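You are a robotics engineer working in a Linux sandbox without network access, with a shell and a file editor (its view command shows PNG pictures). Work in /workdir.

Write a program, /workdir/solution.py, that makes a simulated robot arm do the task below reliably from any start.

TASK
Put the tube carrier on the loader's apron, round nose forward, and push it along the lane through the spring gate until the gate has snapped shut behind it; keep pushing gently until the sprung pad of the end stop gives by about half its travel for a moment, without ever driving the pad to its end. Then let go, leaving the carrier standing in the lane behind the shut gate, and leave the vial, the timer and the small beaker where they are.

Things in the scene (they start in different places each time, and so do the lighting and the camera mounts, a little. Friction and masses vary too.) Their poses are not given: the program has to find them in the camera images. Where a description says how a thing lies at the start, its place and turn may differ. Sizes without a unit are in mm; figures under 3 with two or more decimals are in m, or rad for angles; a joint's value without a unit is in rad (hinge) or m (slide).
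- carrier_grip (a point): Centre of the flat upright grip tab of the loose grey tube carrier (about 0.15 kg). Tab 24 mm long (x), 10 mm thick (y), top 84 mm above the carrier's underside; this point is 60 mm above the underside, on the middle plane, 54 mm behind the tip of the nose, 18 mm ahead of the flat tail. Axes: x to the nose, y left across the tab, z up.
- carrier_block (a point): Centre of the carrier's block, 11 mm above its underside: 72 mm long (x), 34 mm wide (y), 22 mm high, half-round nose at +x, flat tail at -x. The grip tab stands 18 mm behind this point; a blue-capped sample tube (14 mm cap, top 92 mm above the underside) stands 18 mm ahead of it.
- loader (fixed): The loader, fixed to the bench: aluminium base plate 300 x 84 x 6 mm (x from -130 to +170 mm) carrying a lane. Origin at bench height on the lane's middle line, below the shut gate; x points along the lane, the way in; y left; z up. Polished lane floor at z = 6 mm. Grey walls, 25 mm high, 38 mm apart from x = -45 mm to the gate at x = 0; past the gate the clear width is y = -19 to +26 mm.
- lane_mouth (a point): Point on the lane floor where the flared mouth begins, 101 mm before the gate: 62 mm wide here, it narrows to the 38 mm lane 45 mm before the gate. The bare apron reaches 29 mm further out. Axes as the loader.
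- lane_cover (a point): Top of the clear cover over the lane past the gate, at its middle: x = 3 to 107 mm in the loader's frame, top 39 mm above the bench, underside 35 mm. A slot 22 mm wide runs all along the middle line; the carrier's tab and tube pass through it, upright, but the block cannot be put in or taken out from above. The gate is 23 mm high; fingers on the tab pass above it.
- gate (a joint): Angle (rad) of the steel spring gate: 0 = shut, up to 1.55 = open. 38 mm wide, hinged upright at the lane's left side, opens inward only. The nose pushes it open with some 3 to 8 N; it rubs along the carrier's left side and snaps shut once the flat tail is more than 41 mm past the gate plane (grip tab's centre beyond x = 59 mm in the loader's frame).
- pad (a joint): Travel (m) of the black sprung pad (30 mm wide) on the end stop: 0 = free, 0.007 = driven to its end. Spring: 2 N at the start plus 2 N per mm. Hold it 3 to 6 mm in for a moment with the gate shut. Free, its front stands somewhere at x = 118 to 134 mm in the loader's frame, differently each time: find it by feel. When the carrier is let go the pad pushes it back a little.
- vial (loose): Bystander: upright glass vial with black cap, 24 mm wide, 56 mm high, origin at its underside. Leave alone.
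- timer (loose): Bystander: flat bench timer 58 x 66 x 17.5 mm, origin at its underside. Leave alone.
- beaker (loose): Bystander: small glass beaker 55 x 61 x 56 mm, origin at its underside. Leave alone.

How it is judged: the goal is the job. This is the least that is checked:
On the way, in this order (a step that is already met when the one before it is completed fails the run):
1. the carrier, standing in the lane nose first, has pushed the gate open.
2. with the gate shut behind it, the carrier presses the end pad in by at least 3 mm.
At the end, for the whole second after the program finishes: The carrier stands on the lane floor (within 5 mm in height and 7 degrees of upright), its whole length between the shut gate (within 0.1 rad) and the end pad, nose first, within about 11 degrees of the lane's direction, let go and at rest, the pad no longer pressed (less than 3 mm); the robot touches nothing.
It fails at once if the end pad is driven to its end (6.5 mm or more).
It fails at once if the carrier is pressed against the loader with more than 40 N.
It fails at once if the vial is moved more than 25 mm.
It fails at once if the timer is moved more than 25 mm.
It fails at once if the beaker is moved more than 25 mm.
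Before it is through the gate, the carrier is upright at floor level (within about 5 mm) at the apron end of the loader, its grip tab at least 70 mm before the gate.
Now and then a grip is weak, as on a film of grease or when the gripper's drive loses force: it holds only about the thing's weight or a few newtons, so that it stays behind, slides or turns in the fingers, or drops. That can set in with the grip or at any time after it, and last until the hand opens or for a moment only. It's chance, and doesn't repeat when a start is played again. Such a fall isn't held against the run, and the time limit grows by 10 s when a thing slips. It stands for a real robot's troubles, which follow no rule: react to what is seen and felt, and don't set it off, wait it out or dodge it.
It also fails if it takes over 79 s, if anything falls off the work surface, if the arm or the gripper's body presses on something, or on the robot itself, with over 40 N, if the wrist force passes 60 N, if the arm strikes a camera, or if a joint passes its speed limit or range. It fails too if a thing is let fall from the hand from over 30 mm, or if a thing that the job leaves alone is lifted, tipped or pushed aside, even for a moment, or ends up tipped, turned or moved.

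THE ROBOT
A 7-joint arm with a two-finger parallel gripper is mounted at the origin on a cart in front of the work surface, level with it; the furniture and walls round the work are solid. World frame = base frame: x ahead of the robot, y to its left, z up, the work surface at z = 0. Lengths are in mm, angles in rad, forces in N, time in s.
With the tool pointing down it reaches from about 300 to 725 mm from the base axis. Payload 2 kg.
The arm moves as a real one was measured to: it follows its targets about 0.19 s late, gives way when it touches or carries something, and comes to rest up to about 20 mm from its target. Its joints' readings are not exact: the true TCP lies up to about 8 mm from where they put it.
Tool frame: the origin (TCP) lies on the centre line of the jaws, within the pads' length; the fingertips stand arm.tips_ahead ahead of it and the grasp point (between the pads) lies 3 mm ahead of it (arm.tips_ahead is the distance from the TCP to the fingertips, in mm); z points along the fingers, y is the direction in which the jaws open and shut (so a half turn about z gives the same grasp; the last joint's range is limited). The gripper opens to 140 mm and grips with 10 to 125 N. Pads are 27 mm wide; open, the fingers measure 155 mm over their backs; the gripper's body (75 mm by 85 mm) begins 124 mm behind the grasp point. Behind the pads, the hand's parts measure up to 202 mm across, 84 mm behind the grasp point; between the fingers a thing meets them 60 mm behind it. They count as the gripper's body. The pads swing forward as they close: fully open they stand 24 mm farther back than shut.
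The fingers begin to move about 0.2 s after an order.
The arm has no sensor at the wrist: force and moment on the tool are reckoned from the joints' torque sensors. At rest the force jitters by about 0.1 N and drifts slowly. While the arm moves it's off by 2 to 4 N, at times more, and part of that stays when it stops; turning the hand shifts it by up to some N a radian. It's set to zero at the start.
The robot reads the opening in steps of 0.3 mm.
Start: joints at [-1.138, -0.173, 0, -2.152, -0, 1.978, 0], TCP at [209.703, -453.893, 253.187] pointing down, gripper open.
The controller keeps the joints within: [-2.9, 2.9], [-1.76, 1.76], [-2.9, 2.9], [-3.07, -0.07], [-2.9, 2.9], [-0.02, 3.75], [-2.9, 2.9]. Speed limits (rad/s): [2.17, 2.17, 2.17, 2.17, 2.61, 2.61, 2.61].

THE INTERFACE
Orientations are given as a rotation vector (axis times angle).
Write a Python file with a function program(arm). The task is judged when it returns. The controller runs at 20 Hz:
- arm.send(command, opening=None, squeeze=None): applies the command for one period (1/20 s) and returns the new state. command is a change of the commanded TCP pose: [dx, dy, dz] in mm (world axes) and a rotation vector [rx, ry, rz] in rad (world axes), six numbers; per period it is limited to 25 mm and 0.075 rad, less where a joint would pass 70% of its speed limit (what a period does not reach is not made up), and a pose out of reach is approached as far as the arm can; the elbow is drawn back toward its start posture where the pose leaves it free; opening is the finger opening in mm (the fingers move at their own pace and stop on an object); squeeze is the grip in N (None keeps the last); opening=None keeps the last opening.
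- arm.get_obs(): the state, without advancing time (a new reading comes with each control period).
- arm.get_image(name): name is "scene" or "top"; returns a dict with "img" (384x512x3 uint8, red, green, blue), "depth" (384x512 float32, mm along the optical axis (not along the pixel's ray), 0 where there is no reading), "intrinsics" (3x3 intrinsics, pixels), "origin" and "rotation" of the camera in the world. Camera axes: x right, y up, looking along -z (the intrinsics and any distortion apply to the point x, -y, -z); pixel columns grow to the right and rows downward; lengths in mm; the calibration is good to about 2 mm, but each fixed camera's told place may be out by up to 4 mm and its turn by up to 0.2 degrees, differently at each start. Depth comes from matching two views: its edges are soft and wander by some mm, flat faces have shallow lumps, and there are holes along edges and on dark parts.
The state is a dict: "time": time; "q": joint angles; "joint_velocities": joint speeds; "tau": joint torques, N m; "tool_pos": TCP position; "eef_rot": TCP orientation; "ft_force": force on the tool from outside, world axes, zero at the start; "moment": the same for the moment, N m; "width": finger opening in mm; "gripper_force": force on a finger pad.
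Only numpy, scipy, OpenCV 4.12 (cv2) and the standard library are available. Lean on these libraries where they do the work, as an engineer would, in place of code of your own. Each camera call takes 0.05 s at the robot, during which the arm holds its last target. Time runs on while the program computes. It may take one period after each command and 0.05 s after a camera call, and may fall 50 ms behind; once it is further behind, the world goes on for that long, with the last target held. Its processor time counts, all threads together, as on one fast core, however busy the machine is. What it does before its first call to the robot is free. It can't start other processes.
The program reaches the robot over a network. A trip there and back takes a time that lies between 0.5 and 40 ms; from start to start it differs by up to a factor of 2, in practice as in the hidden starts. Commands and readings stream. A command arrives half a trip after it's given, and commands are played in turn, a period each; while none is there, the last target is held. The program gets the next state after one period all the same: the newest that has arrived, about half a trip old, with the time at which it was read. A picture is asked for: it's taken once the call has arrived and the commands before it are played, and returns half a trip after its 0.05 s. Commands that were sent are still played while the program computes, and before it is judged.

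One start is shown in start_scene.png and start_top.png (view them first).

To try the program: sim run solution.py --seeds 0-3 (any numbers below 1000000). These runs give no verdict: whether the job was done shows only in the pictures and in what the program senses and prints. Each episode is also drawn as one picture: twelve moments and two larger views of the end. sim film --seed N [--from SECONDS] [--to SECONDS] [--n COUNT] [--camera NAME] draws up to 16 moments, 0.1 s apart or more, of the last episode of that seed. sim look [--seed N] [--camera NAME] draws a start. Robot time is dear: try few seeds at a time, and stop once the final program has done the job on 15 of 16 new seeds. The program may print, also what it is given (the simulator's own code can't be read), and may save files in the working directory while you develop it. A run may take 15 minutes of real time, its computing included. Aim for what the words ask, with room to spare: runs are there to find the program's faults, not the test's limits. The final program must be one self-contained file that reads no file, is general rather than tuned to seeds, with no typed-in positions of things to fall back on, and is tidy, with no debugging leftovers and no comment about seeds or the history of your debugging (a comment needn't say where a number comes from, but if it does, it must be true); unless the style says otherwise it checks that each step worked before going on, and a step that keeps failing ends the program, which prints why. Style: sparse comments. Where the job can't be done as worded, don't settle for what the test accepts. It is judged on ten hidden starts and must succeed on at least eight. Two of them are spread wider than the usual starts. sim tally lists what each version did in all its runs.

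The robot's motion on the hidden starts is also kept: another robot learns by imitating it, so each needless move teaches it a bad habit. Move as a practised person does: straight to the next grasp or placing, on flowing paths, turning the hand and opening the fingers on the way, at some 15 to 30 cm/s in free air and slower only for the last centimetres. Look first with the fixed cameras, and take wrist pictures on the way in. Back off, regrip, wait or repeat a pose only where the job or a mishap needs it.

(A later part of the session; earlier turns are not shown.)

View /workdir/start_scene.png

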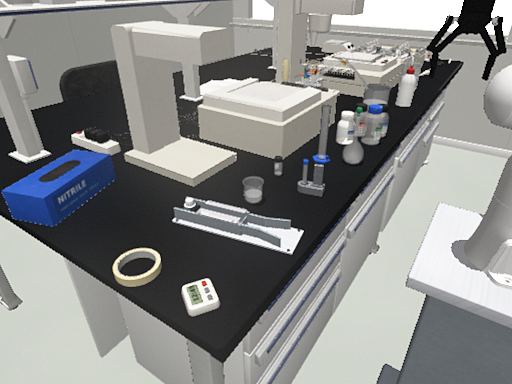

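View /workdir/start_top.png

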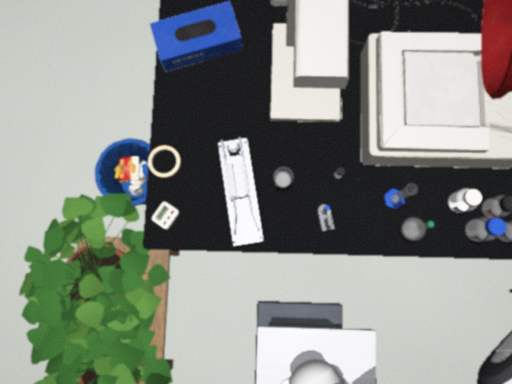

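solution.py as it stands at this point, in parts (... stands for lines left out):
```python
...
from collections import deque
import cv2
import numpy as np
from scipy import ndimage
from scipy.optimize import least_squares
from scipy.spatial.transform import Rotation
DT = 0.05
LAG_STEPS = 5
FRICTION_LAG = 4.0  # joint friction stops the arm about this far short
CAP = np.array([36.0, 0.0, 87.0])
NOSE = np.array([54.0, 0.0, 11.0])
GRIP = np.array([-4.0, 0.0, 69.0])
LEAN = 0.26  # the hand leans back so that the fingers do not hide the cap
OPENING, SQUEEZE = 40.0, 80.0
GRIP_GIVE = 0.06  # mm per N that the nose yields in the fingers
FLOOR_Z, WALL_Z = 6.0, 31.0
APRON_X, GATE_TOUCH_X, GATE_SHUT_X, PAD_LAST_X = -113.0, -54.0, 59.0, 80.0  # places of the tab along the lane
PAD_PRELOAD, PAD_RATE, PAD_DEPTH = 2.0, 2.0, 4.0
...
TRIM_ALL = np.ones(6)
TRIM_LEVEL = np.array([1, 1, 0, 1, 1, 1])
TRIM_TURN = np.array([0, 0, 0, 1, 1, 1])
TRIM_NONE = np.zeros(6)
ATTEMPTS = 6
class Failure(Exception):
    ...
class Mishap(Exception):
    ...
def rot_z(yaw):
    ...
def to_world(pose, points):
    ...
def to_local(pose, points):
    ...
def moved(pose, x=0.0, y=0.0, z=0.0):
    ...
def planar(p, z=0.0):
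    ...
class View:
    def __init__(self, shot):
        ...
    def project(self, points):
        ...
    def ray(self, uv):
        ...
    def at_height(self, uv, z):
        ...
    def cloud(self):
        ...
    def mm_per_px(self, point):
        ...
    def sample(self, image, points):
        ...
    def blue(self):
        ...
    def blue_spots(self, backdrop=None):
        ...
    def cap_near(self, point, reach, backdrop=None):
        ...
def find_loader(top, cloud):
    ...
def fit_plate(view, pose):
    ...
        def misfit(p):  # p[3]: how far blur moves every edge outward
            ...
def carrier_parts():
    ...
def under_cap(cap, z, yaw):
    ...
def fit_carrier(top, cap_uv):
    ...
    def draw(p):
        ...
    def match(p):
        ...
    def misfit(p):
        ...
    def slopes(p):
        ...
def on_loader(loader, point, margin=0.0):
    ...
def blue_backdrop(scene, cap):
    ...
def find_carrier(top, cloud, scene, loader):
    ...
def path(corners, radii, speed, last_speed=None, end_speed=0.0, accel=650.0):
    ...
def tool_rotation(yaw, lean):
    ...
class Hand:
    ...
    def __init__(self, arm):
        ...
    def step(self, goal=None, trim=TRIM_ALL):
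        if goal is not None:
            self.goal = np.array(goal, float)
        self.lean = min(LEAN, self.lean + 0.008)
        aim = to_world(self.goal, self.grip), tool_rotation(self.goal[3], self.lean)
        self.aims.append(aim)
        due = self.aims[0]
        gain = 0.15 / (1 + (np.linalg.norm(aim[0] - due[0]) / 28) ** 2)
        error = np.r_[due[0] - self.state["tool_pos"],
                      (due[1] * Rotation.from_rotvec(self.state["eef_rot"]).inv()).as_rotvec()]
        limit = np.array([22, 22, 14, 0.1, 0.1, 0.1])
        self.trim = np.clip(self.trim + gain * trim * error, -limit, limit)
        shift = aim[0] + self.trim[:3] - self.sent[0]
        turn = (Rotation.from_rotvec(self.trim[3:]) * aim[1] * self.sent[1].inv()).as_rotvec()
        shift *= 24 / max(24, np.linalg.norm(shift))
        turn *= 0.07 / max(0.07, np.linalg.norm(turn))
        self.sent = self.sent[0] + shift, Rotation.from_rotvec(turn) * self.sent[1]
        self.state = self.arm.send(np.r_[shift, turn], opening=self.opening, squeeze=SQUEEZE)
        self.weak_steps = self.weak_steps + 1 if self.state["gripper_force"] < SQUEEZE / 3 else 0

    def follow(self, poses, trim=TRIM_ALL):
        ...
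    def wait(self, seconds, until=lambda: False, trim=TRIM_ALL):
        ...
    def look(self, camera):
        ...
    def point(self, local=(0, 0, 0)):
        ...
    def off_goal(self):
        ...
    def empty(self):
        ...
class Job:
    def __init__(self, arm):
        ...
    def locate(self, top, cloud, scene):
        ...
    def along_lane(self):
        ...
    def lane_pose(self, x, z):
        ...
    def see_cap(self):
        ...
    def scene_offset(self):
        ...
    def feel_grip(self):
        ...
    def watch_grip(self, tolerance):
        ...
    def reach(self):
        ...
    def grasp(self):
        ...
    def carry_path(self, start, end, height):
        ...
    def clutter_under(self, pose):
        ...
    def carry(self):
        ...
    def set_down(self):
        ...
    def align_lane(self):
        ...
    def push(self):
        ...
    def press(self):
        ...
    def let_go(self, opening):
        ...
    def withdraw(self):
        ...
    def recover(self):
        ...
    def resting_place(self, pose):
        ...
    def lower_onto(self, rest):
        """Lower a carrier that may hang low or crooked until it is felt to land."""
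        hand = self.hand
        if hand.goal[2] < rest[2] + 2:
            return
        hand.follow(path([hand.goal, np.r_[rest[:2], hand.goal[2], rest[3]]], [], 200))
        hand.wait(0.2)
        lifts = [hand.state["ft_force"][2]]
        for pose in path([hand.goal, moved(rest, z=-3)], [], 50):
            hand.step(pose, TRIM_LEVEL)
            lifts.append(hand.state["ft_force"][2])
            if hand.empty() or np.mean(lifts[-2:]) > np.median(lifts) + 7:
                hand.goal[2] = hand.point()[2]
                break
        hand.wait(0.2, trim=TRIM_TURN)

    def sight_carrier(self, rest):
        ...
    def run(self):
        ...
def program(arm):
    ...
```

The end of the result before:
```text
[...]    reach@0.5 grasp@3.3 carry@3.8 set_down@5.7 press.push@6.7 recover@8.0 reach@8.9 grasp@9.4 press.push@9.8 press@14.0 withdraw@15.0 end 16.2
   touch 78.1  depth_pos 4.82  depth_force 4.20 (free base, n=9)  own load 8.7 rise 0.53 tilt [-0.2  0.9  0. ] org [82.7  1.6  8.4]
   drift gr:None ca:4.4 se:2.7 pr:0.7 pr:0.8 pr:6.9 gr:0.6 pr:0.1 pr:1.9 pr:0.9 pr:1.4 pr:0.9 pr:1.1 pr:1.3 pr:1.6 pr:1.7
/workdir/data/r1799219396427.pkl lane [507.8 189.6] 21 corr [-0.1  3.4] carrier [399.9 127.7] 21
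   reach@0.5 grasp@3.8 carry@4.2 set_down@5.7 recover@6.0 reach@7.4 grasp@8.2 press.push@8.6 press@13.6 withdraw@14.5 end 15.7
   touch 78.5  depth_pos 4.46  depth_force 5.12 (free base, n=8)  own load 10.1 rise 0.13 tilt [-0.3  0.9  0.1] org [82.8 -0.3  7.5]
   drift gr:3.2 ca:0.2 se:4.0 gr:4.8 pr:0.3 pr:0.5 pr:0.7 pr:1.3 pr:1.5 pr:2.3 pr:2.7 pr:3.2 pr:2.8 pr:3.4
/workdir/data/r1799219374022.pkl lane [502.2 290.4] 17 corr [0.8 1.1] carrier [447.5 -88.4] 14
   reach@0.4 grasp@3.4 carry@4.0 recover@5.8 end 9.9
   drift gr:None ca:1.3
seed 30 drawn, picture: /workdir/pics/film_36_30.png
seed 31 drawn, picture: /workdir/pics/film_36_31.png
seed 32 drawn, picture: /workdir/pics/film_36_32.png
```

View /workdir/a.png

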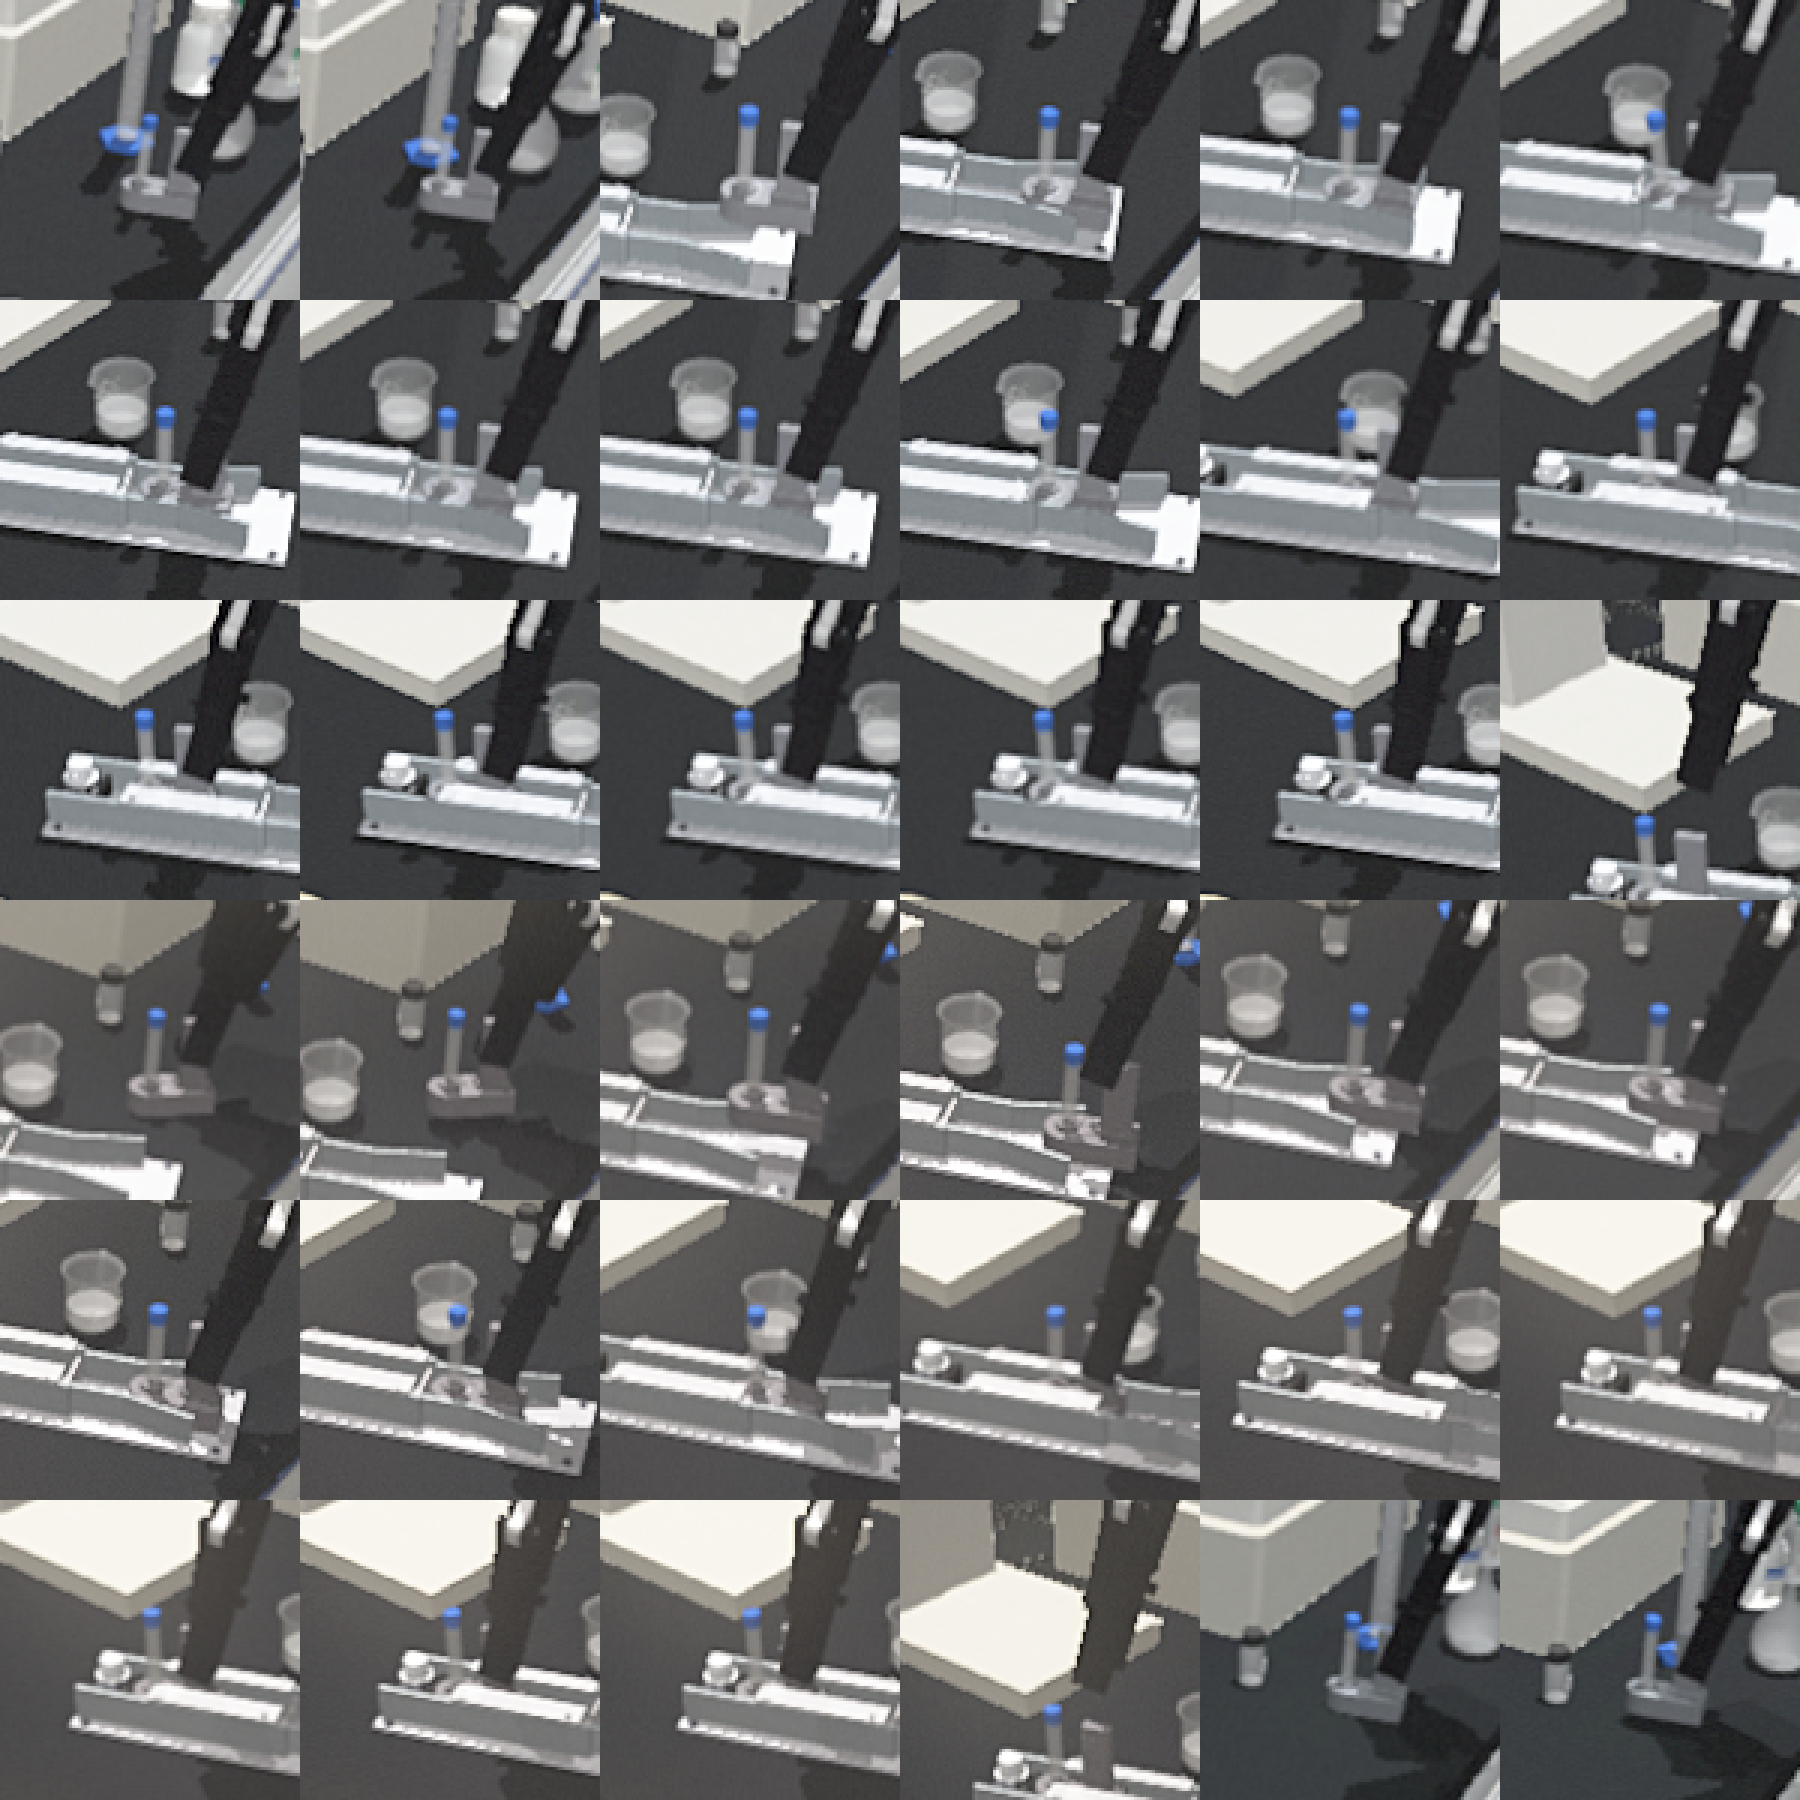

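```bash
cd /workdir; python3 - <<'E'
s=open('solution.py').read()
def R(a,b):
    global s
    assert s.count(a)==1,a
    s=s.replace(a,b)
R("< SQUEEZE / 3 else 0","< 0.65 * SQUEEZE else 0")
R('''        if hand.goal[2] < rest[2] + 2:
            return
''','')
open('solution.py','w').write(s)
E
sed -n '/^# -* moving/,$p' solution.py; awk 'length>120' solution.py; python3 -W error -c "
from solution import *
p=np.array([1.,2,3,0]);print(path([p,p],[],100),path([p,p,p+[0,0,-50,0]],[20],100).shape)"
```

```text
# ---------------------------------------------------------------- moving

def path(corners, radii, speed, last_speed=None, end_speed=0.0, accel=650.0):
    """Poses, one per period, along a polyline with rounded corners; last_speed caps its last 30 mm."""
    corners = np.array(corners, float)
    t = np.linspace(0, 1, 30)[:, None]
    points = [corners[:1]]
    for before, corner, after, radius in zip(corners, corners[1:], corners[2:], radii):
        a, b = (corner + (p - corner) * min(0.7, radius / max(np.linalg.norm((p - corner)[:3]), 1e-6))
                for p in (before, after))
        points.append((1 - t) ** 2 * a + 2 * t * (1 - t) * corner + t ** 2 * b)
    points = np.concatenate(points + [corners[-1:]])
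    metric = np.array([1, 1, 1, 150])  # a radian of yaw counts as 150 mm
    run = np.r_[0, np.cumsum(np.linalg.norm(np.diff(points, axis=0) * metric, axis=1) + 1e-6)]
    s, ds = np.linspace(0, run[-1], int(run[-1] / 2) + 5, retstep=True)
    dense = np.column_stack([np.interp(s, run, column) for column in points.T])
    bend = np.linalg.norm(np.gradient(np.gradient(dense[:, :3], ds, axis=0), ds, axis=0), axis=1)
    v = np.minimum(speed, np.sqrt(accel / (bend + 1e-9)))
    v[s > s[-1] - 30] = np.minimum(v[s > s[-1] - 30], last_speed or speed)
    v[0], v[-1] = 0.0, end_speed
    v = np.sqrt(np.min(v ** 2 + 2 * accel * np.abs(s[:, None] - s), axis=1))
    times = np.r_[0, np.cumsum(2 * ds / (v[1:] + v[:-1]))]
    ticks = np.linspace(0, times[-1], int(np.ceil(times[-1] / DT)) + 1)[1:]
    return np.column_stack([np.interp(ticks, times, column) for column in dense.T])


def tool_rotation(yaw, lean):
    return Rotation.from_euler("xyz", [np.pi, -lean, yaw])


class Hand:
    """Streams poses to the arm and trims away its sag and friction offsets."""

    def __init__(self, arm):
        self.arm = arm
        self.state = arm.get_obs()
        self.sent = self.state["tool_pos"].copy(), Rotation.from_rotvec(self.state["eef_rot"])
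        self.grip, self.lean = GRIP.copy(), 0.0
        self.goal = moved(np.r_[self.sent[0], self.sent[1].as_euler("xyz")[2]], *-GRIP)
        self.trim = np.zeros(6)
        self.aims = deque([self.sent] * (LAG_STEPS + 1), LAG_STEPS + 1)
        self.opening = None
        self.weak_steps = 0

    def step(self, goal=None, trim=TRIM_ALL):
        if goal is not None:
            self.goal = np.array(goal, float)
        self.lean = min(LEAN, self.lean + 0.008)
        aim = to_world(self.goal, self.grip), tool_rotation(self.goal[3], self.lean)
        self.aims.append(aim)
        due = self.aims[0]
        gain = 0.15 / (1 + (np.linalg.norm(aim[0] - due[0]) / 28) ** 2)
        error = np.r_[due[0] - self.state["tool_pos"],
                      (due[1] * Rotation.from_rotvec(self.state["eef_rot"]).inv()).as_rotvec()]
        limit = np.array([22, 22, 14, 0.1, 0.1, 0.1])
        self.trim = np.clip(self.trim + gain * trim * error, -limit, limit)
        shift = aim[0] + self.trim[:3] - self.sent[0]
        turn = (Rotation.from_rotvec(self.trim[3:]) * aim[1] * self.sent[1].inv()).as_rotvec()
        shift *= 24 / max(24, np.linalg.norm(shift))
        turn *= 0.07 / max(0.07, np.linalg.norm(turn))
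        self.sent = self.sent[0] + shift, Rotation.from_rotvec(turn) * self.sent[1]
        self.state = self.arm.send(np.r_[shift, turn], opening=self.opening, squeeze=SQUEEZE)
        self.weak_steps = self.weak_steps + 1 if self.state["gripper_force"] < 0.65 * SQUEEZE else 0

    def follow(self, poses, trim=TRIM_ALL):
        for pose in poses:
            self.step(pose, trim)

    def wait(self, seconds, until=lambda: False, trim=TRIM_ALL):
        for _ in range(round(seconds / DT)):
            if until():
                return True
            self.step(trim=trim)
        return until()

    def look(self, camera):
        view = View(self.arm.get_image(camera))
        self.state = self.arm.get_obs()
        self.aims.append(self.aims[-1])
        return view

    def point(self, local=(0, 0, 0)):
        """Where the joint readings put a point of the held carrier."""
        turn = Rotation.from_rotvec(self.state["eef_rot"]) * tool_rotation(0, self.lean).inv()
        return self.state["tool_pos"] + turn.apply(np.subtract(local, self.grip))

    def off_goal(self):
        return np.linalg.norm(to_world(self.goal, self.grip) - self.state["tool_pos"])

    def empty(self):
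        return self.state["width"] < 4


# ---------------------------------------------------------------- the job

class Job:
    def __init__(self, arm):
        self.hand = Hand(arm)
        top, scene = self.hand.look("top"), self.hand.look("scene")
        cloud = top.cloud()
        self.loader_top = fit_plate(top, find_loader(top, cloud))
        if self.loader_top is None:
            raise Failure("the loader's outline is unclear")
        self.loader_scene = fit_plate(scene, self.loader_top)
        if self.loader_scene is None or np.linalg.norm(self.loader_scene - self.loader_top) > 28:
            self.loader_scene = self.loader_top
        self.lane = 0.65 * self.loader_top + 0.35 * self.loader_scene  # as the arm's readings place it
        self.lookout = self.hand.goal.copy()
        self.carrier = self.locate(top, cloud, scene)  # where it last stood free
        clutter = cloud[(cloud[..., 2] > 17) & (cloud[..., 2] < 200)]
        own = to_local(self.carrier, clutter)
        own = (np.abs(own[:, 0] - 18) < 56) & (np.abs(own[:, 1]) < 36)
        self.clutter = clutter[~own & ~on_loader(self.loader_top, clutter, 12)]
        self.backdrop = blue_backdrop(scene, to_world(self.carrier, CAP))
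        self.cap_offset = None  # from where the held cap is expected to where it is seen

    def locate(self, top, cloud, scene):
        carrier = find_carrier(top, cloud, scene, self.loader_top)
        if carrier is None:
            raise Failure("no upright carrier is in sight")
        carrier[:2] += (self.lane - self.loader_top)[:2]
        return carrier

    def along_lane(self):
        return to_local(self.lane, self.hand.point(NOSE))[0] - NOSE[0]

    def lane_pose(self, x, z):
        return moved(self.lane, x=x, z=z)

    def see_cap(self):
        """The held carrier's cap as seen at its expected height, where it is expected, and the view."""
        hand = self.hand
        asked, before = hand.state["time"], hand.point(CAP)
        scene = hand.look("scene")
        delay = 1 - DT / max(DT, hand.state["time"] - asked)
        expected = before + delay * (hand.point(CAP) - before)
        uv = scene.cap_near(expected, 45, self.backdrop)
        return None if uv is None else scene.at_height(uv, expected[2]), expected, scene

    def scene_offset(self):
        return (self.loader_scene - self.lane)[:3] if self.cap_offset is None else self.cap_offset

    def feel_grip(self):
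        if self.hand.empty():
            raise Mishap("the carrier left the fingers")
        if self.hand.weak_steps > 2:
            raise Mishap("the grip lost its force")

    def watch_grip(self, tolerance):
        """Check that the cap has kept its place in the hand; returns where it is seen and expected."""
        seen, expected, scene = self.see_cap()
        if self.cap_offset is None:
            tolerance += 7
        if seen is not None:
            drift = scene.project(seen) - scene.project(expected + self.scene_offset())
            drift = np.linalg.norm(drift) * scene.mm_per_px(expected)
            if drift > tolerance:
                raise Mishap(f"the carrier shifted {drift:.0f} mm in the fingers")
        return seen, expected

    def reach(self):
        hand, target = self.hand, self.carrier
        hand.opening, hand.grip = OPENING, GRIP.copy()
        x, y, z = to_local(target, hand.goal[:3])
        above = np.r_[target[:2], max(hand.goal[2] - 10, target[2] + 60), target[3]]
        if abs(x) < 80 and abs(y) < 14 and z < 35:  # the fingers still straddle the tab's line
            hand.follow(path([hand.goal, target], [], 80))
        else:
            hand.follow(path([hand.goal, above, target], [max(15, above[2] - target[2] - 60)], 290, 110))
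        hand.wait(1.0, lambda: hand.off_goal() < 4)
        if hand.off_goal() > 8:
            raise Mishap("the hand did not get to the tab")

    def grasp(self):
        hand = self.hand
        hand.opening = 0.0
        hand.wait(0.9, lambda: hand.state["gripper_force"] > 0.8 * SQUEEZE or hand.empty())
        hand.step(trim=TRIM_TURN)
        self.feel_grip()
        held = to_local(self.carrier, hand.state["tool_pos"])
        hand.goal = moved(hand.goal, *(hand.grip - [held[0], 0, held[2]]))
        hand.grip = np.array([held[0], 0, held[2]])
        seen, expected, _ = self.see_cap()
        self.cap_offset = None if seen is None else seen - expected

    def carry_path(self, start, end, height):
        corners = [start, np.r_[start[:2], height, start[3]], np.r_[end[:2], height, end[3]], end]
        return path(corners, [max(24, height - 50), height - end[2] + 10], 260, end_speed=50)

    def clutter_under(self, pose):
        """Heights of what stands under or close beside the carrier at a pose."""
        local = to_local(pose, self.clutter)
        return self.clutter[(np.abs(local[:, 0] - 18) < 54) & (np.abs(local[:, 1]) < 35), 2]

    def carry(self):
        hand = self.hand
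        start, end = hand.goal, self.lane_pose(APRON_X - 3, WALL_Z + 8)
        poses = self.carry_path(start, end, WALL_Z + 26)
        tops = np.concatenate([self.clutter_under(pose) for pose in poses[::2]])
        if len(tops) > 8:
            poses = self.carry_path(start, end, max(60, tops.max()) + 28)
        lead = FRICTION_LAG * (end - start)[:2] / np.linalg.norm((end - start)[:2]) / len(poses)
        lift_checked = False
        for pose in poses:
            hand.trim[:2] += lead
            if not lift_checked and hand.point()[2] > start[2] + 10:
                lift_checked = True
                self.watch_grip(7)
            else:
                hand.step(pose)
            self.feel_grip()

    def set_down(self):
        """Lower the carrier between the flared walls, centred by a look at its cap, until it lands."""
        hand = self.hand
        x, z, looked = APRON_X - 3, hand.goal[2], False
        heights = deque(maxlen=3)
        for _ in range(70):
            _, y, height = to_local(self.lane, hand.point([25, 0, 0]))
            heights.append(height)
            if not looked and height < WALL_Z + 16:
                looked = True
                self.align_lane()
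            if len(heights) == 3 and heights[0] - height < 1.0 and z < min(height - 5, FLOOR_Z):
                break
            pace = np.clip((9 - abs(y)) / 4, 0, 1) if height > WALL_Z - 6 else 1.0
            z -= pace * DT * np.clip(6 * (z - FLOOR_Z), 30, 65)
            x = min(APRON_X, x + 0.3)
            hand.step(hand.goal + [0.4, 0.4, 1, 1] * (self.lane_pose(x, z) - hand.goal),
                      TRIM_ALL if z > FLOOR_Z + 8 else TRIM_LEVEL)
            self.feel_grip()
        if height > FLOOR_Z + 3:
            raise Mishap(f"the carrier landed {height - FLOOR_Z:.0f} mm early")
        hand.grip[2] += height - FLOOR_Z

    def align_lane(self):
        """Shift the lane so that the cap is expected in it where the scene camera sees it."""
        seen, expected = self.watch_grip(7)
        if seen is not None:
            self.lane = moved(self.lane, *(to_local(self.lane, expected) - to_local(self.loader_scene, seen)))
            self.cap_offset = seen - expected

    def push(self):
        """Push through the gate and press the pad; returns the goal and trim at the first touch.

        The arm is much softer than the pad, so the nose slows sharply where it touches. The pad's
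        travel is judged from the nose's advance since then and from the rise in force.
        """
        hand = self.hand
        forward = rot_z(self.lane[3])[:, 0]
        x = to_local(self.lane, hand.goal[:3])[0]
        places, forces, free_forces = deque(maxlen=3), deque(maxlen=4), deque(maxlen=18)
        touch, speed, depth = None, 30.0, 0.0
        for tick in range(400):
            here = self.along_lane()
            places.append((hand.state["time"], here))
            forces.append(-hand.state["ft_force"] @ forward)
            if tick == 0:
                idle = forces[0]
            if np.mean(forces) - idle > 22 or x - here > 70:
                raise Mishap("the carrier is stuck in the lane")
            if here > PAD_LAST_X + 18:
                raise Mishap("the fingers slid on past the pad")
            if hand.point()[2] > FLOOR_Z + 5:
                raise Mishap("the carrier tipped in the fingers")
            if here > 35 and tick > 3:
                pace = (here - places[0][1]) / max(places[-1][0] - places[0][0], DT)
                load = np.mean(forces) - np.median(free_forces or forces)
                if touch is None or here < GATE_SHUT_X - 2 or pace > 16 or (pace > 9 and load < 4):
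                    touch, depth = (here, hand.goal.copy(), hand.trim.copy()), 0.0
                    free_forces.append(forces[-1])
                else:
                    by_force = (load - PAD_PRELOAD) / PAD_RATE
                    by_travel = (here - touch[0]) / (1 + GRIP_GIVE * PAD_RATE)
                    depth = by_force + np.clip(0.6 * (by_travel - by_force), -1.0, 0.8)
                    if depth > PAD_DEPTH - 0.2:
                        print(f"pad met with the tab at x = {touch[0]:.0f} mm and pressed about {depth:.1f} mm")
                        return touch[1:]
            wanted = np.interp(here, [20, 48], [75, 20]) * np.interp(depth, [1.0, 1.5, 2.8, 3.5], [1, 1.4, 1.4, 0.75])
            speed = min(wanted, speed + 12)
            x += speed * DT
            if tick == 4 and here < APRON_X + 20:
                self.align_lane()
            elif tick % 10 == 4 and depth < 2:
                self.watch_grip(5.5)
            else:
                hand.step(hand.goal + [1, 1, 0.5, 1] * (self.lane_pose(x, FLOOR_Z - 2.5) - hand.goal), TRIM_TURN)
            self.feel_grip()
        raise Mishap("the pad was not reached")

    def press(self):
        hand = self.hand
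        if self.along_lane() > GATE_SHUT_X - 4:  # the touch is only felt with a run-up
            hand.follow(path([hand.goal, moved(hand.goal, x=-22)], [], 80), TRIM_TURN)
        goal, trim = self.push()
        hand.wait(0.3, trim=TRIM_TURN)
        self.watch_grip(5.5)
        pressed = hand.goal, hand.trim
        for share in (1 - np.cos(np.linspace(0, np.pi, 13)[1:])) / 2:  # ease off so the pad does not fling it
            hand.trim = pressed[1] + share * (trim - pressed[1])
            hand.step(pressed[0] + share * (moved(goal, x=-8, z=4) - pressed[0]), TRIM_NONE)

    def let_go(self, opening):
        hand = self.hand
        hand.opening = opening
        if not hand.wait(1.0, lambda: hand.state["width"] > opening - 8, trim=TRIM_TURN):
            raise Failure("the fingers do not open")

    def withdraw(self):
        hand = self.hand
        self.let_go(30)
        hand.follow(path([hand.goal, moved(hand.goal, x=-10, z=85)], [], 200), trim=TRIM_TURN)
        hand.wait(0.2, trim=TRIM_TURN)
        scene = hand.look("scene")
        uv = scene.cap_near(to_world(self.loader_scene, CAP + [60, 0, FLOOR_Z]), 45)
        if uv is None:
            raise Failure("the carrier is not seen standing behind the gate")
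        x, y, _ = to_local(self.loader_scene, scene.at_height(uv, FLOOR_Z + CAP[2])) - CAP
        if not (18 < x < PAD_LAST_X + 10 and abs(y) < 16):
            raise Failure(f"the carrier ended out of place, its tab at x = {x:.0f}, y = {y:.0f} mm")
        print(f"done: the carrier stands behind the gate, its tab at x = {x:.0f} mm")

    def recover(self):
        """Put the carrier down if it is still held, open the hand and find the carrier again."""
        hand = self.hand
        held = hand.opening == 0 and not hand.empty()
        here = np.r_[hand.point(), hand.goal[3]]
        x, _, z = to_local(self.lane, here[:3])
        hand.goal[2] = here[2]
        if on_loader(self.lane, here[:3]) and z < FLOOR_Z + 14:
            if x > 15:
                x -= 8
            elif x > GATE_TOUCH_X:  # a half-open gate would fling the carrier back
                x = GATE_TOUCH_X - 10
            rest = self.lane_pose(x, FLOOR_Z)
            hand.follow(path([here, rest], [], 120), TRIM_TURN)
        elif held:
            rest = self.resting_place(hand.goal)
            self.lower_onto(rest)
        else:
            rest = self.carrier if np.linalg.norm((here - self.carrier)[:2]) < 20 else None
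        self.let_go(OPENING if hand.empty() else 26)
        if rest is not None and self.sight_carrier(rest):
            return
        up = np.r_[hand.goal[:2], self.lookout[2], hand.goal[3]]
        aside = up + np.array([0.6, 0.6, 0, 0.3]) * (self.lookout - up)
        hand.opening = OPENING
        hand.follow(path([hand.goal, up, aside], [60], 290))
        hand.wait(0.2)
        top, scene = hand.look("top"), hand.look("scene")
        self.carrier = self.locate(top, top.cloud(), scene)

    def resting_place(self, pose):
        outline = to_world(pose, [[x, y, 0] for x in (-18, 54) for y in (-17, 17)])
        if not on_loader(self.lane, outline, 10).any() and len(self.clutter_under(pose)) < 4:
            return np.r_[pose[:2], 0, pose[3]]
        return min(self.carrier, self.lane_pose(APRON_X, FLOOR_Z), key=lambda p: np.linalg.norm((p - pose)[:2]))

    def lower_onto(self, rest):
        """Lower a carrier that may hang low or crooked until it is felt to land."""
        hand = self.hand
        hand.follow(path([hand.goal, np.r_[rest[:2], hand.goal[2], rest[3]]], [], 200))
        hand.wait(0.2)
        lifts = [hand.state["ft_force"][2]]
        for pose in path([hand.goal, moved(rest, z=-3)], [], 50):
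            hand.step(pose, TRIM_LEVEL)
            lifts.append(hand.state["ft_force"][2])
            if hand.empty() or np.mean(lifts[-2:]) > np.median(lifts) + 7:
                hand.goal[2] = hand.point()[2]
                break
        hand.wait(0.2, trim=TRIM_TURN)

    def sight_carrier(self, rest):
        """Look past the open fingers for the carrier near a pose; true if it stands there."""
        self.hand.wait(0.15, trim=TRIM_TURN)
        scene = self.hand.look("scene")
        offset = self.scene_offset()
        uv = scene.cap_near(to_world(rest, CAP) + offset, 70 if rest[2] > FLOOR_Z / 2 else 30, self.backdrop)
        if uv is None:
            return False
        found = under_cap(scene.at_height(uv, rest[2] + CAP[2]) - offset, rest[2], rest[3])
        if abs(to_local(rest, found[:3])[1]) > 12:
            return False
        self.carrier = found
        return True

    def run(self):
        for _ in range(ATTEMPTS):
            try:
                self.reach()
                self.grasp()
                x, y, _ = to_local(self.lane, self.carrier[:3])
                if not (self.carrier[2] > FLOOR_Z / 2 and x > APRON_X - 18 and abs(y) < 14):
                    self.carry()
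                    self.set_down()
                self.press()
                return self.withdraw()
            except Mishap as mishap:
                print(f"{self.hand.state['time']:.1f} s: {mishap}")
                self.recover()
        raise Failure(f"the carrier was not loaded in {ATTEMPTS} attempts")


def program(arm):
    try:
        Job(arm).run()
    except Failure as failure:
        print(f"stopped: {failure}")
[[1. 2. 3. 0.]] (14, 4)
```

```bash
cd /workdir; python3 - <<'E'
s=open('solution.py').read()
def R(a,b):
    global s
    assert s.count(a)==1,a
    s=s.replace(a,b)
R('''            if tick == 0:
                idle = forces[0]
''','')
R('''        touch, speed, depth = None, 30.0, 0.0
''','''        idle = -hand.state["ft_force"] @ forward
        touch, speed, depth = None, 30.0, 0.0
''')
R("[], 200), trim=TRIM_TURN)","[], 200), TRIM_TURN)")
open('solution.py','w').write(s)
E
sim run solution.py --seeds 500-515 | tee final.txt | grep -v -e printed; sim tally | tail -4
```

```text
seed 500: ran (14.68 s, 0.28 s of it while the program computed)
  peaks (forces smoothed over 0.04 s; joint_speed as a share of its limit): {'wrist_N': 15.04, 'joint_speed': 0.45}
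    pad met with the tab at x = 74 mm and pressed about 3.8 mm
    done: the carrier stands behind the gate, its tab at x = 73 mm
seed 501: ran (14.96 s, 0.28 s of it while the program computed)
  peaks (forces smoothed over 0.04 s; joint_speed as a share of its limit): {'wrist_N': 14.8, 'joint_speed': 0.34}
    pad met with the tab at x = 79 mm and pressed about 3.8 mm
    done: the carrier stands behind the gate, its tab at x = 77 mm
seed 502: ran (15.0 s, 0.29 s of it while the program computed)
  peaks (forces smoothed over 0.04 s; joint_speed as a share of its limit): {'wrist_N': 14.13, 'joint_speed': 0.28}
    pad met with the tab at x = 74 mm and pressed about 3.9 mm
    done: the carrier stands behind the gate, its tab at x = 74 mm
seed 503: ran (15.15 s, 0.3 s of it while the program computed)
  peaks (forces smoothed over 0.04 s; joint_speed as a share of its limit): {'wrist_N': 17.17, 'joint_speed': 0.3}
    pad met with the tab at x = 81 mm and pressed about 3.8 mm
    done: the carrier stands behind the gate, its tab at x = 79 mm
seed 504: ran (14.72 s, 0.28 s of it while the program computed)
  peaks (forces smoothed over 0.04 s; joint_speed as a share of its limit): {'wrist_N': 14.0, 'joint_speed': 0.31}
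    pad met with the tab at x = 80 mm and pressed about 3.8 mm
    done: the carrier stands behind the gate, its tab at x = 78 mm
seed 505: ran (15.49 s, 0.32 s of it while the program computed)
  peaks (forces smoothed over 0.04 s; joint_speed as a share of its limit): {'wrist_N': 14.7, 'joint_speed': 0.32}
    pad met with the tab at x = 80 mm and pressed about 3.9 mm
    done: the carrier stands behind the gate, its tab at x = 80 mm
seed 506: ran (14.7 s, 0.26 s of it while the program computed)
  peaks (forces smoothed over 0.04 s; joint_speed as a share of its limit): {'wrist_N': 14.59, 'joint_speed': 0.26}
    pad met with the tab at x = 75 mm and pressed about 3.8 mm
    done: the carrier stands behind the gate, its tab at x = 73 mm
seed 507: ran (14.68 s, 0.28 s of it while the program computed)
  peaks (forces smoothed over 0.04 s; joint_speed as a share of its limit): {'wrist_N': 19.27, 'joint_speed': 0.39}
    pad met with the tab at x = 67 mm and pressed about 3.9 mm
    done: the carrier stands behind the gate, its tab at x = 63 mm
seed 508: ran (14.77 s, 0.26 s of it while the program computed)
  peaks (forces smoothed over 0.04 s; joint_speed as a share of its limit): {'wrist_N': 17.04, 'joint_speed': 0.4}
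    pad met with the tab at x = 74 mm and pressed about 3.8 mm
    done: the carrier stands behind the gate, its tab at x = 71 mm
seed 509: ran (15.47 s, 0.28 s of it while the program computed)
  peaks (forces smoothed over 0.04 s; joint_speed as a share of its limit): {'wrist_N': 17.6, 'joint_speed': 0.31}
    pad met with the tab at x = 83 mm and pressed about 3.8 mm
    done: the carrier stands behind the gate, its tab at x = 80 mm
seed 510: ran (14.5 s, 0.25 s of it while the program computed)
  peaks (forces smoothed over 0.04 s; joint_speed as a share of its limit): {'wrist_N': 17.87, 'joint_speed': 0.47}
    pad met with the tab at x = 68 mm and pressed about 3.9 mm
    done: the carrier stands behind the gate, its tab at x = 63 mm
seed 511: ran (14.74 s, 0.28 s of it while the program computed)
  peaks (forces smoothed over 0.04 s; joint_speed as a share of its limit): {'wrist_N': 13.64, 'joint_speed': 0.26}
    pad met with the tab at x = 76 mm and pressed about 4.0 mm
    done: the carrier stands behind the gate, its tab at x = 75 mm
seed 512: ran (14.81 s, 0.32 s of it while the program computed)
  peaks (forces smoothed over 0.04 s; joint_speed as a share of its limit): {'wrist_N': 15.92, 'joint_speed': 0.28}
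    pad met with the tab at x = 71 mm and pressed about 3.8 mm
    done: the carrier stands behind the gate, its tab at x = 69 mm
seed 513: ran (14.7 s, 0.3 s of it while the program computed)
  peaks (forces smoothed over 0.04 s; joint_speed as a share of its limit): {'wrist_N': 16.3, 'joint_speed': 0.31}
    pad met with the tab at x = 69 mm and pressed about 3.9 mm
    done: the carrier stands behind the gate, its tab at x = 68 mm
seed 514: ran (15.15 s, 0.25 s of it while the program computed)
  peaks (forces smoothed over 0.04 s; joint_speed as a share of its limit): {'wrist_N': 14.05, 'joint_speed': 0.32}
    pad met with the tab at x = 80 mm and pressed about 3.9 mm
    done: the carrier stands behind the gate, its tab at x = 76 mm
seed 515: ran (16.42 s, 0.3 s of it while the program computed)
  peaks (forces smoothed over 0.04 s; joint_speed as a share of its limit): {'wrist_N': 12.77, 'joint_speed': 0.3}
    4.2 s: the grip lost its force
    pad met with the tab at x = 77 mm and pressed about 3.9 mm
    done: the carrier stands behind the gate, its tab at x = 75 mm
seed 500 drawn, picture: /workdir/pics/film_52_500.png
seed 501 drawn, picture: /workdir/pics/film_52_501.png
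seed 502 drawn, picture: /workdir/pics/film_52_502.png
seed 503 drawn, picture: /workdir/pics/film_52_503.png
seed 504 drawn, picture: /workdir/pics/film_52_504.png
seed 505 drawn, picture: /workdir/pics/film_52_505.png
seed 506 drawn, picture: /workdir/pics/film_52_506.png
seed 507 drawn, picture: /workdir/pics/film_52_507.png
seed 508 drawn, picture: /workdir/pics/film_52_508.png
seed 509 drawn, picture: /workdir/pics/film_52_509.png
seed 510 drawn, picture: /workdir/pics/film_52_510.png
seed 511 drawn, picture: /workdir/pics/film_52_511.png
seed 512 drawn, picture: /workdir/pics/film_52_512.png
seed 513 drawn, picture: /workdir/pics/film_52_513.png
seed 514 drawn, picture: /workdir/pics/film_52_514.png
seed 515 drawn, picture: /workdir/pics/film_52_515.png
16 run
version 6, dev.py: 4 runs, on seeds 20-23; peak wrist force 15 N, highest fall 29 mm, largest shift of a thing to be left alone 0 mm
version 7, dev.py: 12 runs, on seeds 100-111; peak wrist force 18 N, highest fall 2 mm, largest shift of a thing to be left alone 0 mm
version 8, dev.py: 3 runs, on seeds 30-32; peak wrist force 17 N, highest fall 40 mm, largest shift of a thing to be left alone 0 mm
version 9, solution.py as it stands: 16 runs, on seeds 500-515; peak wrist force 19 N, highest fall 0 mm, largest shift of a thing to be left alone 0 mm
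```

```bash
cd /workdir; python3 - <<'E'
import cv2,numpy as np
T=[]
for s in range(500,516):
    im=cv2.imread(f'pics/film_52_{s}.png')[675:,600:][225:345,160:400]
    t=cv2.resize((255*(im/255.)**.65).astype(np.uint8),None,fx=2,fy=2,interpolation=cv2.INTER_CUBIC);cv2.putText(t,str(s),(5,230),0,.7,(0,255,255),2);T.append(t)
cv2.imwrite('a.png',np.vstack([np.hstack(T[i:i+4]) for i in range(0,16,4)]))
E
```

View /workdir/a.png

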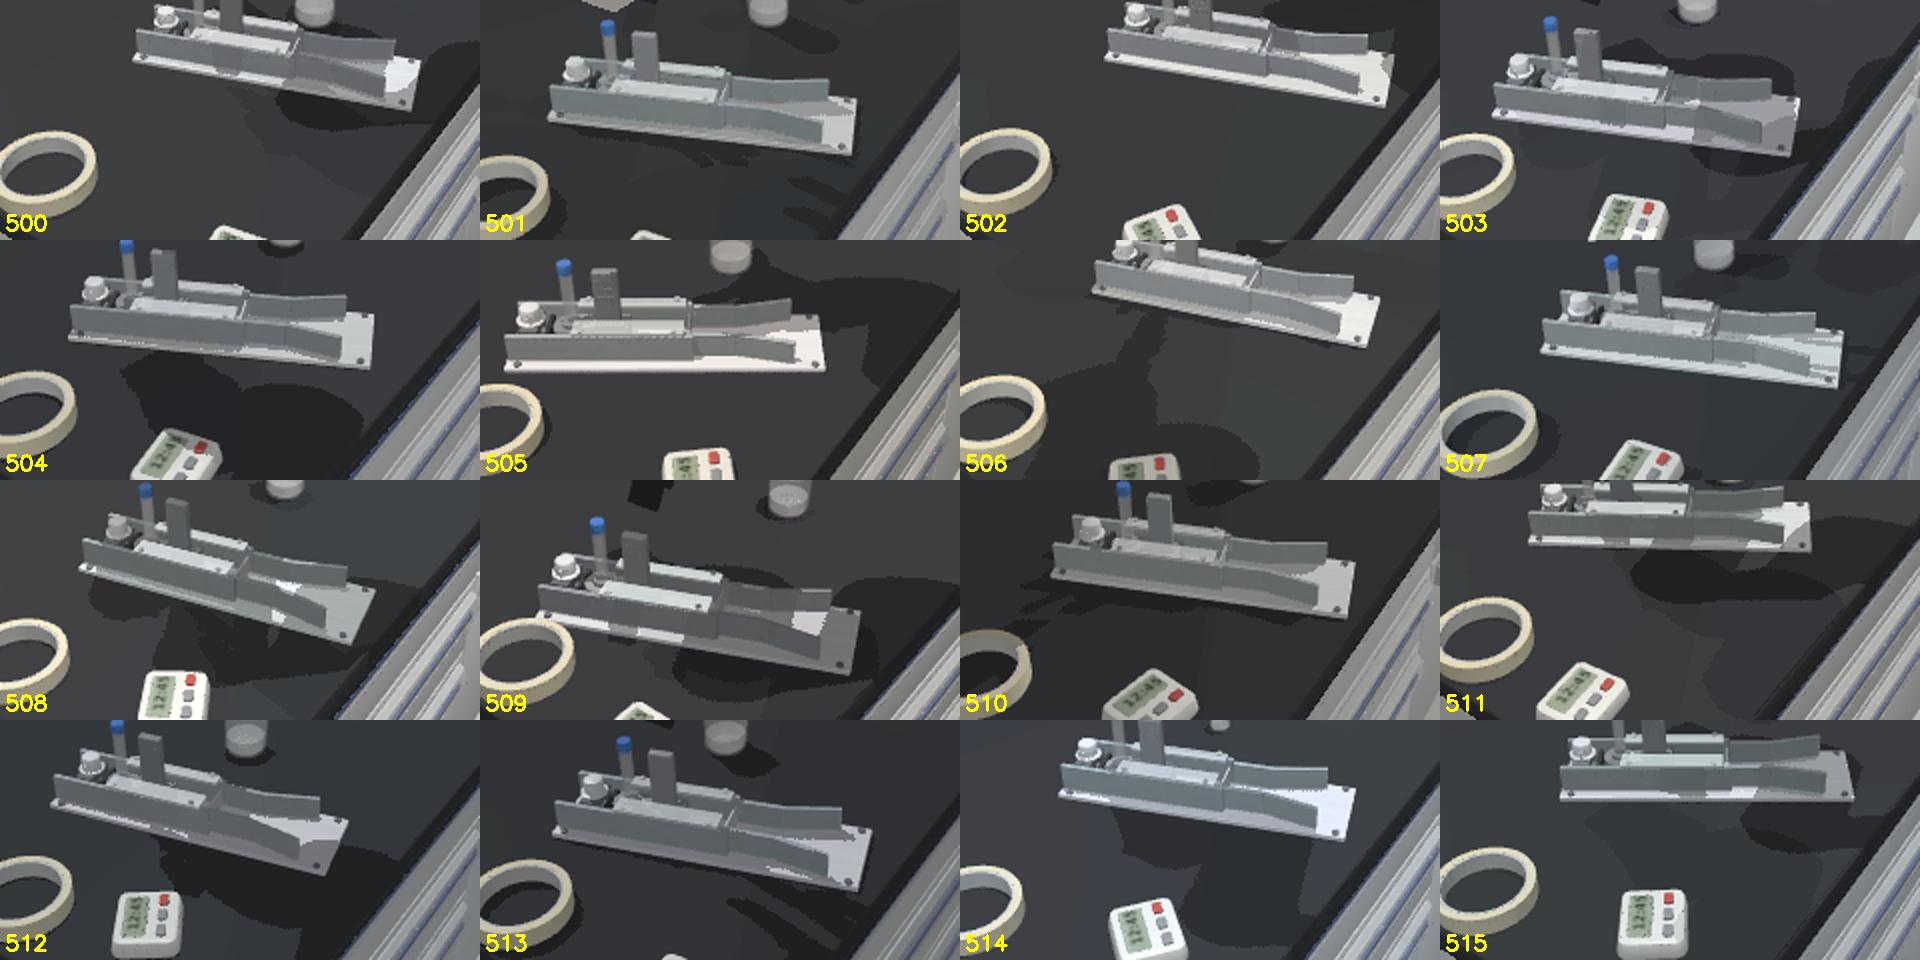

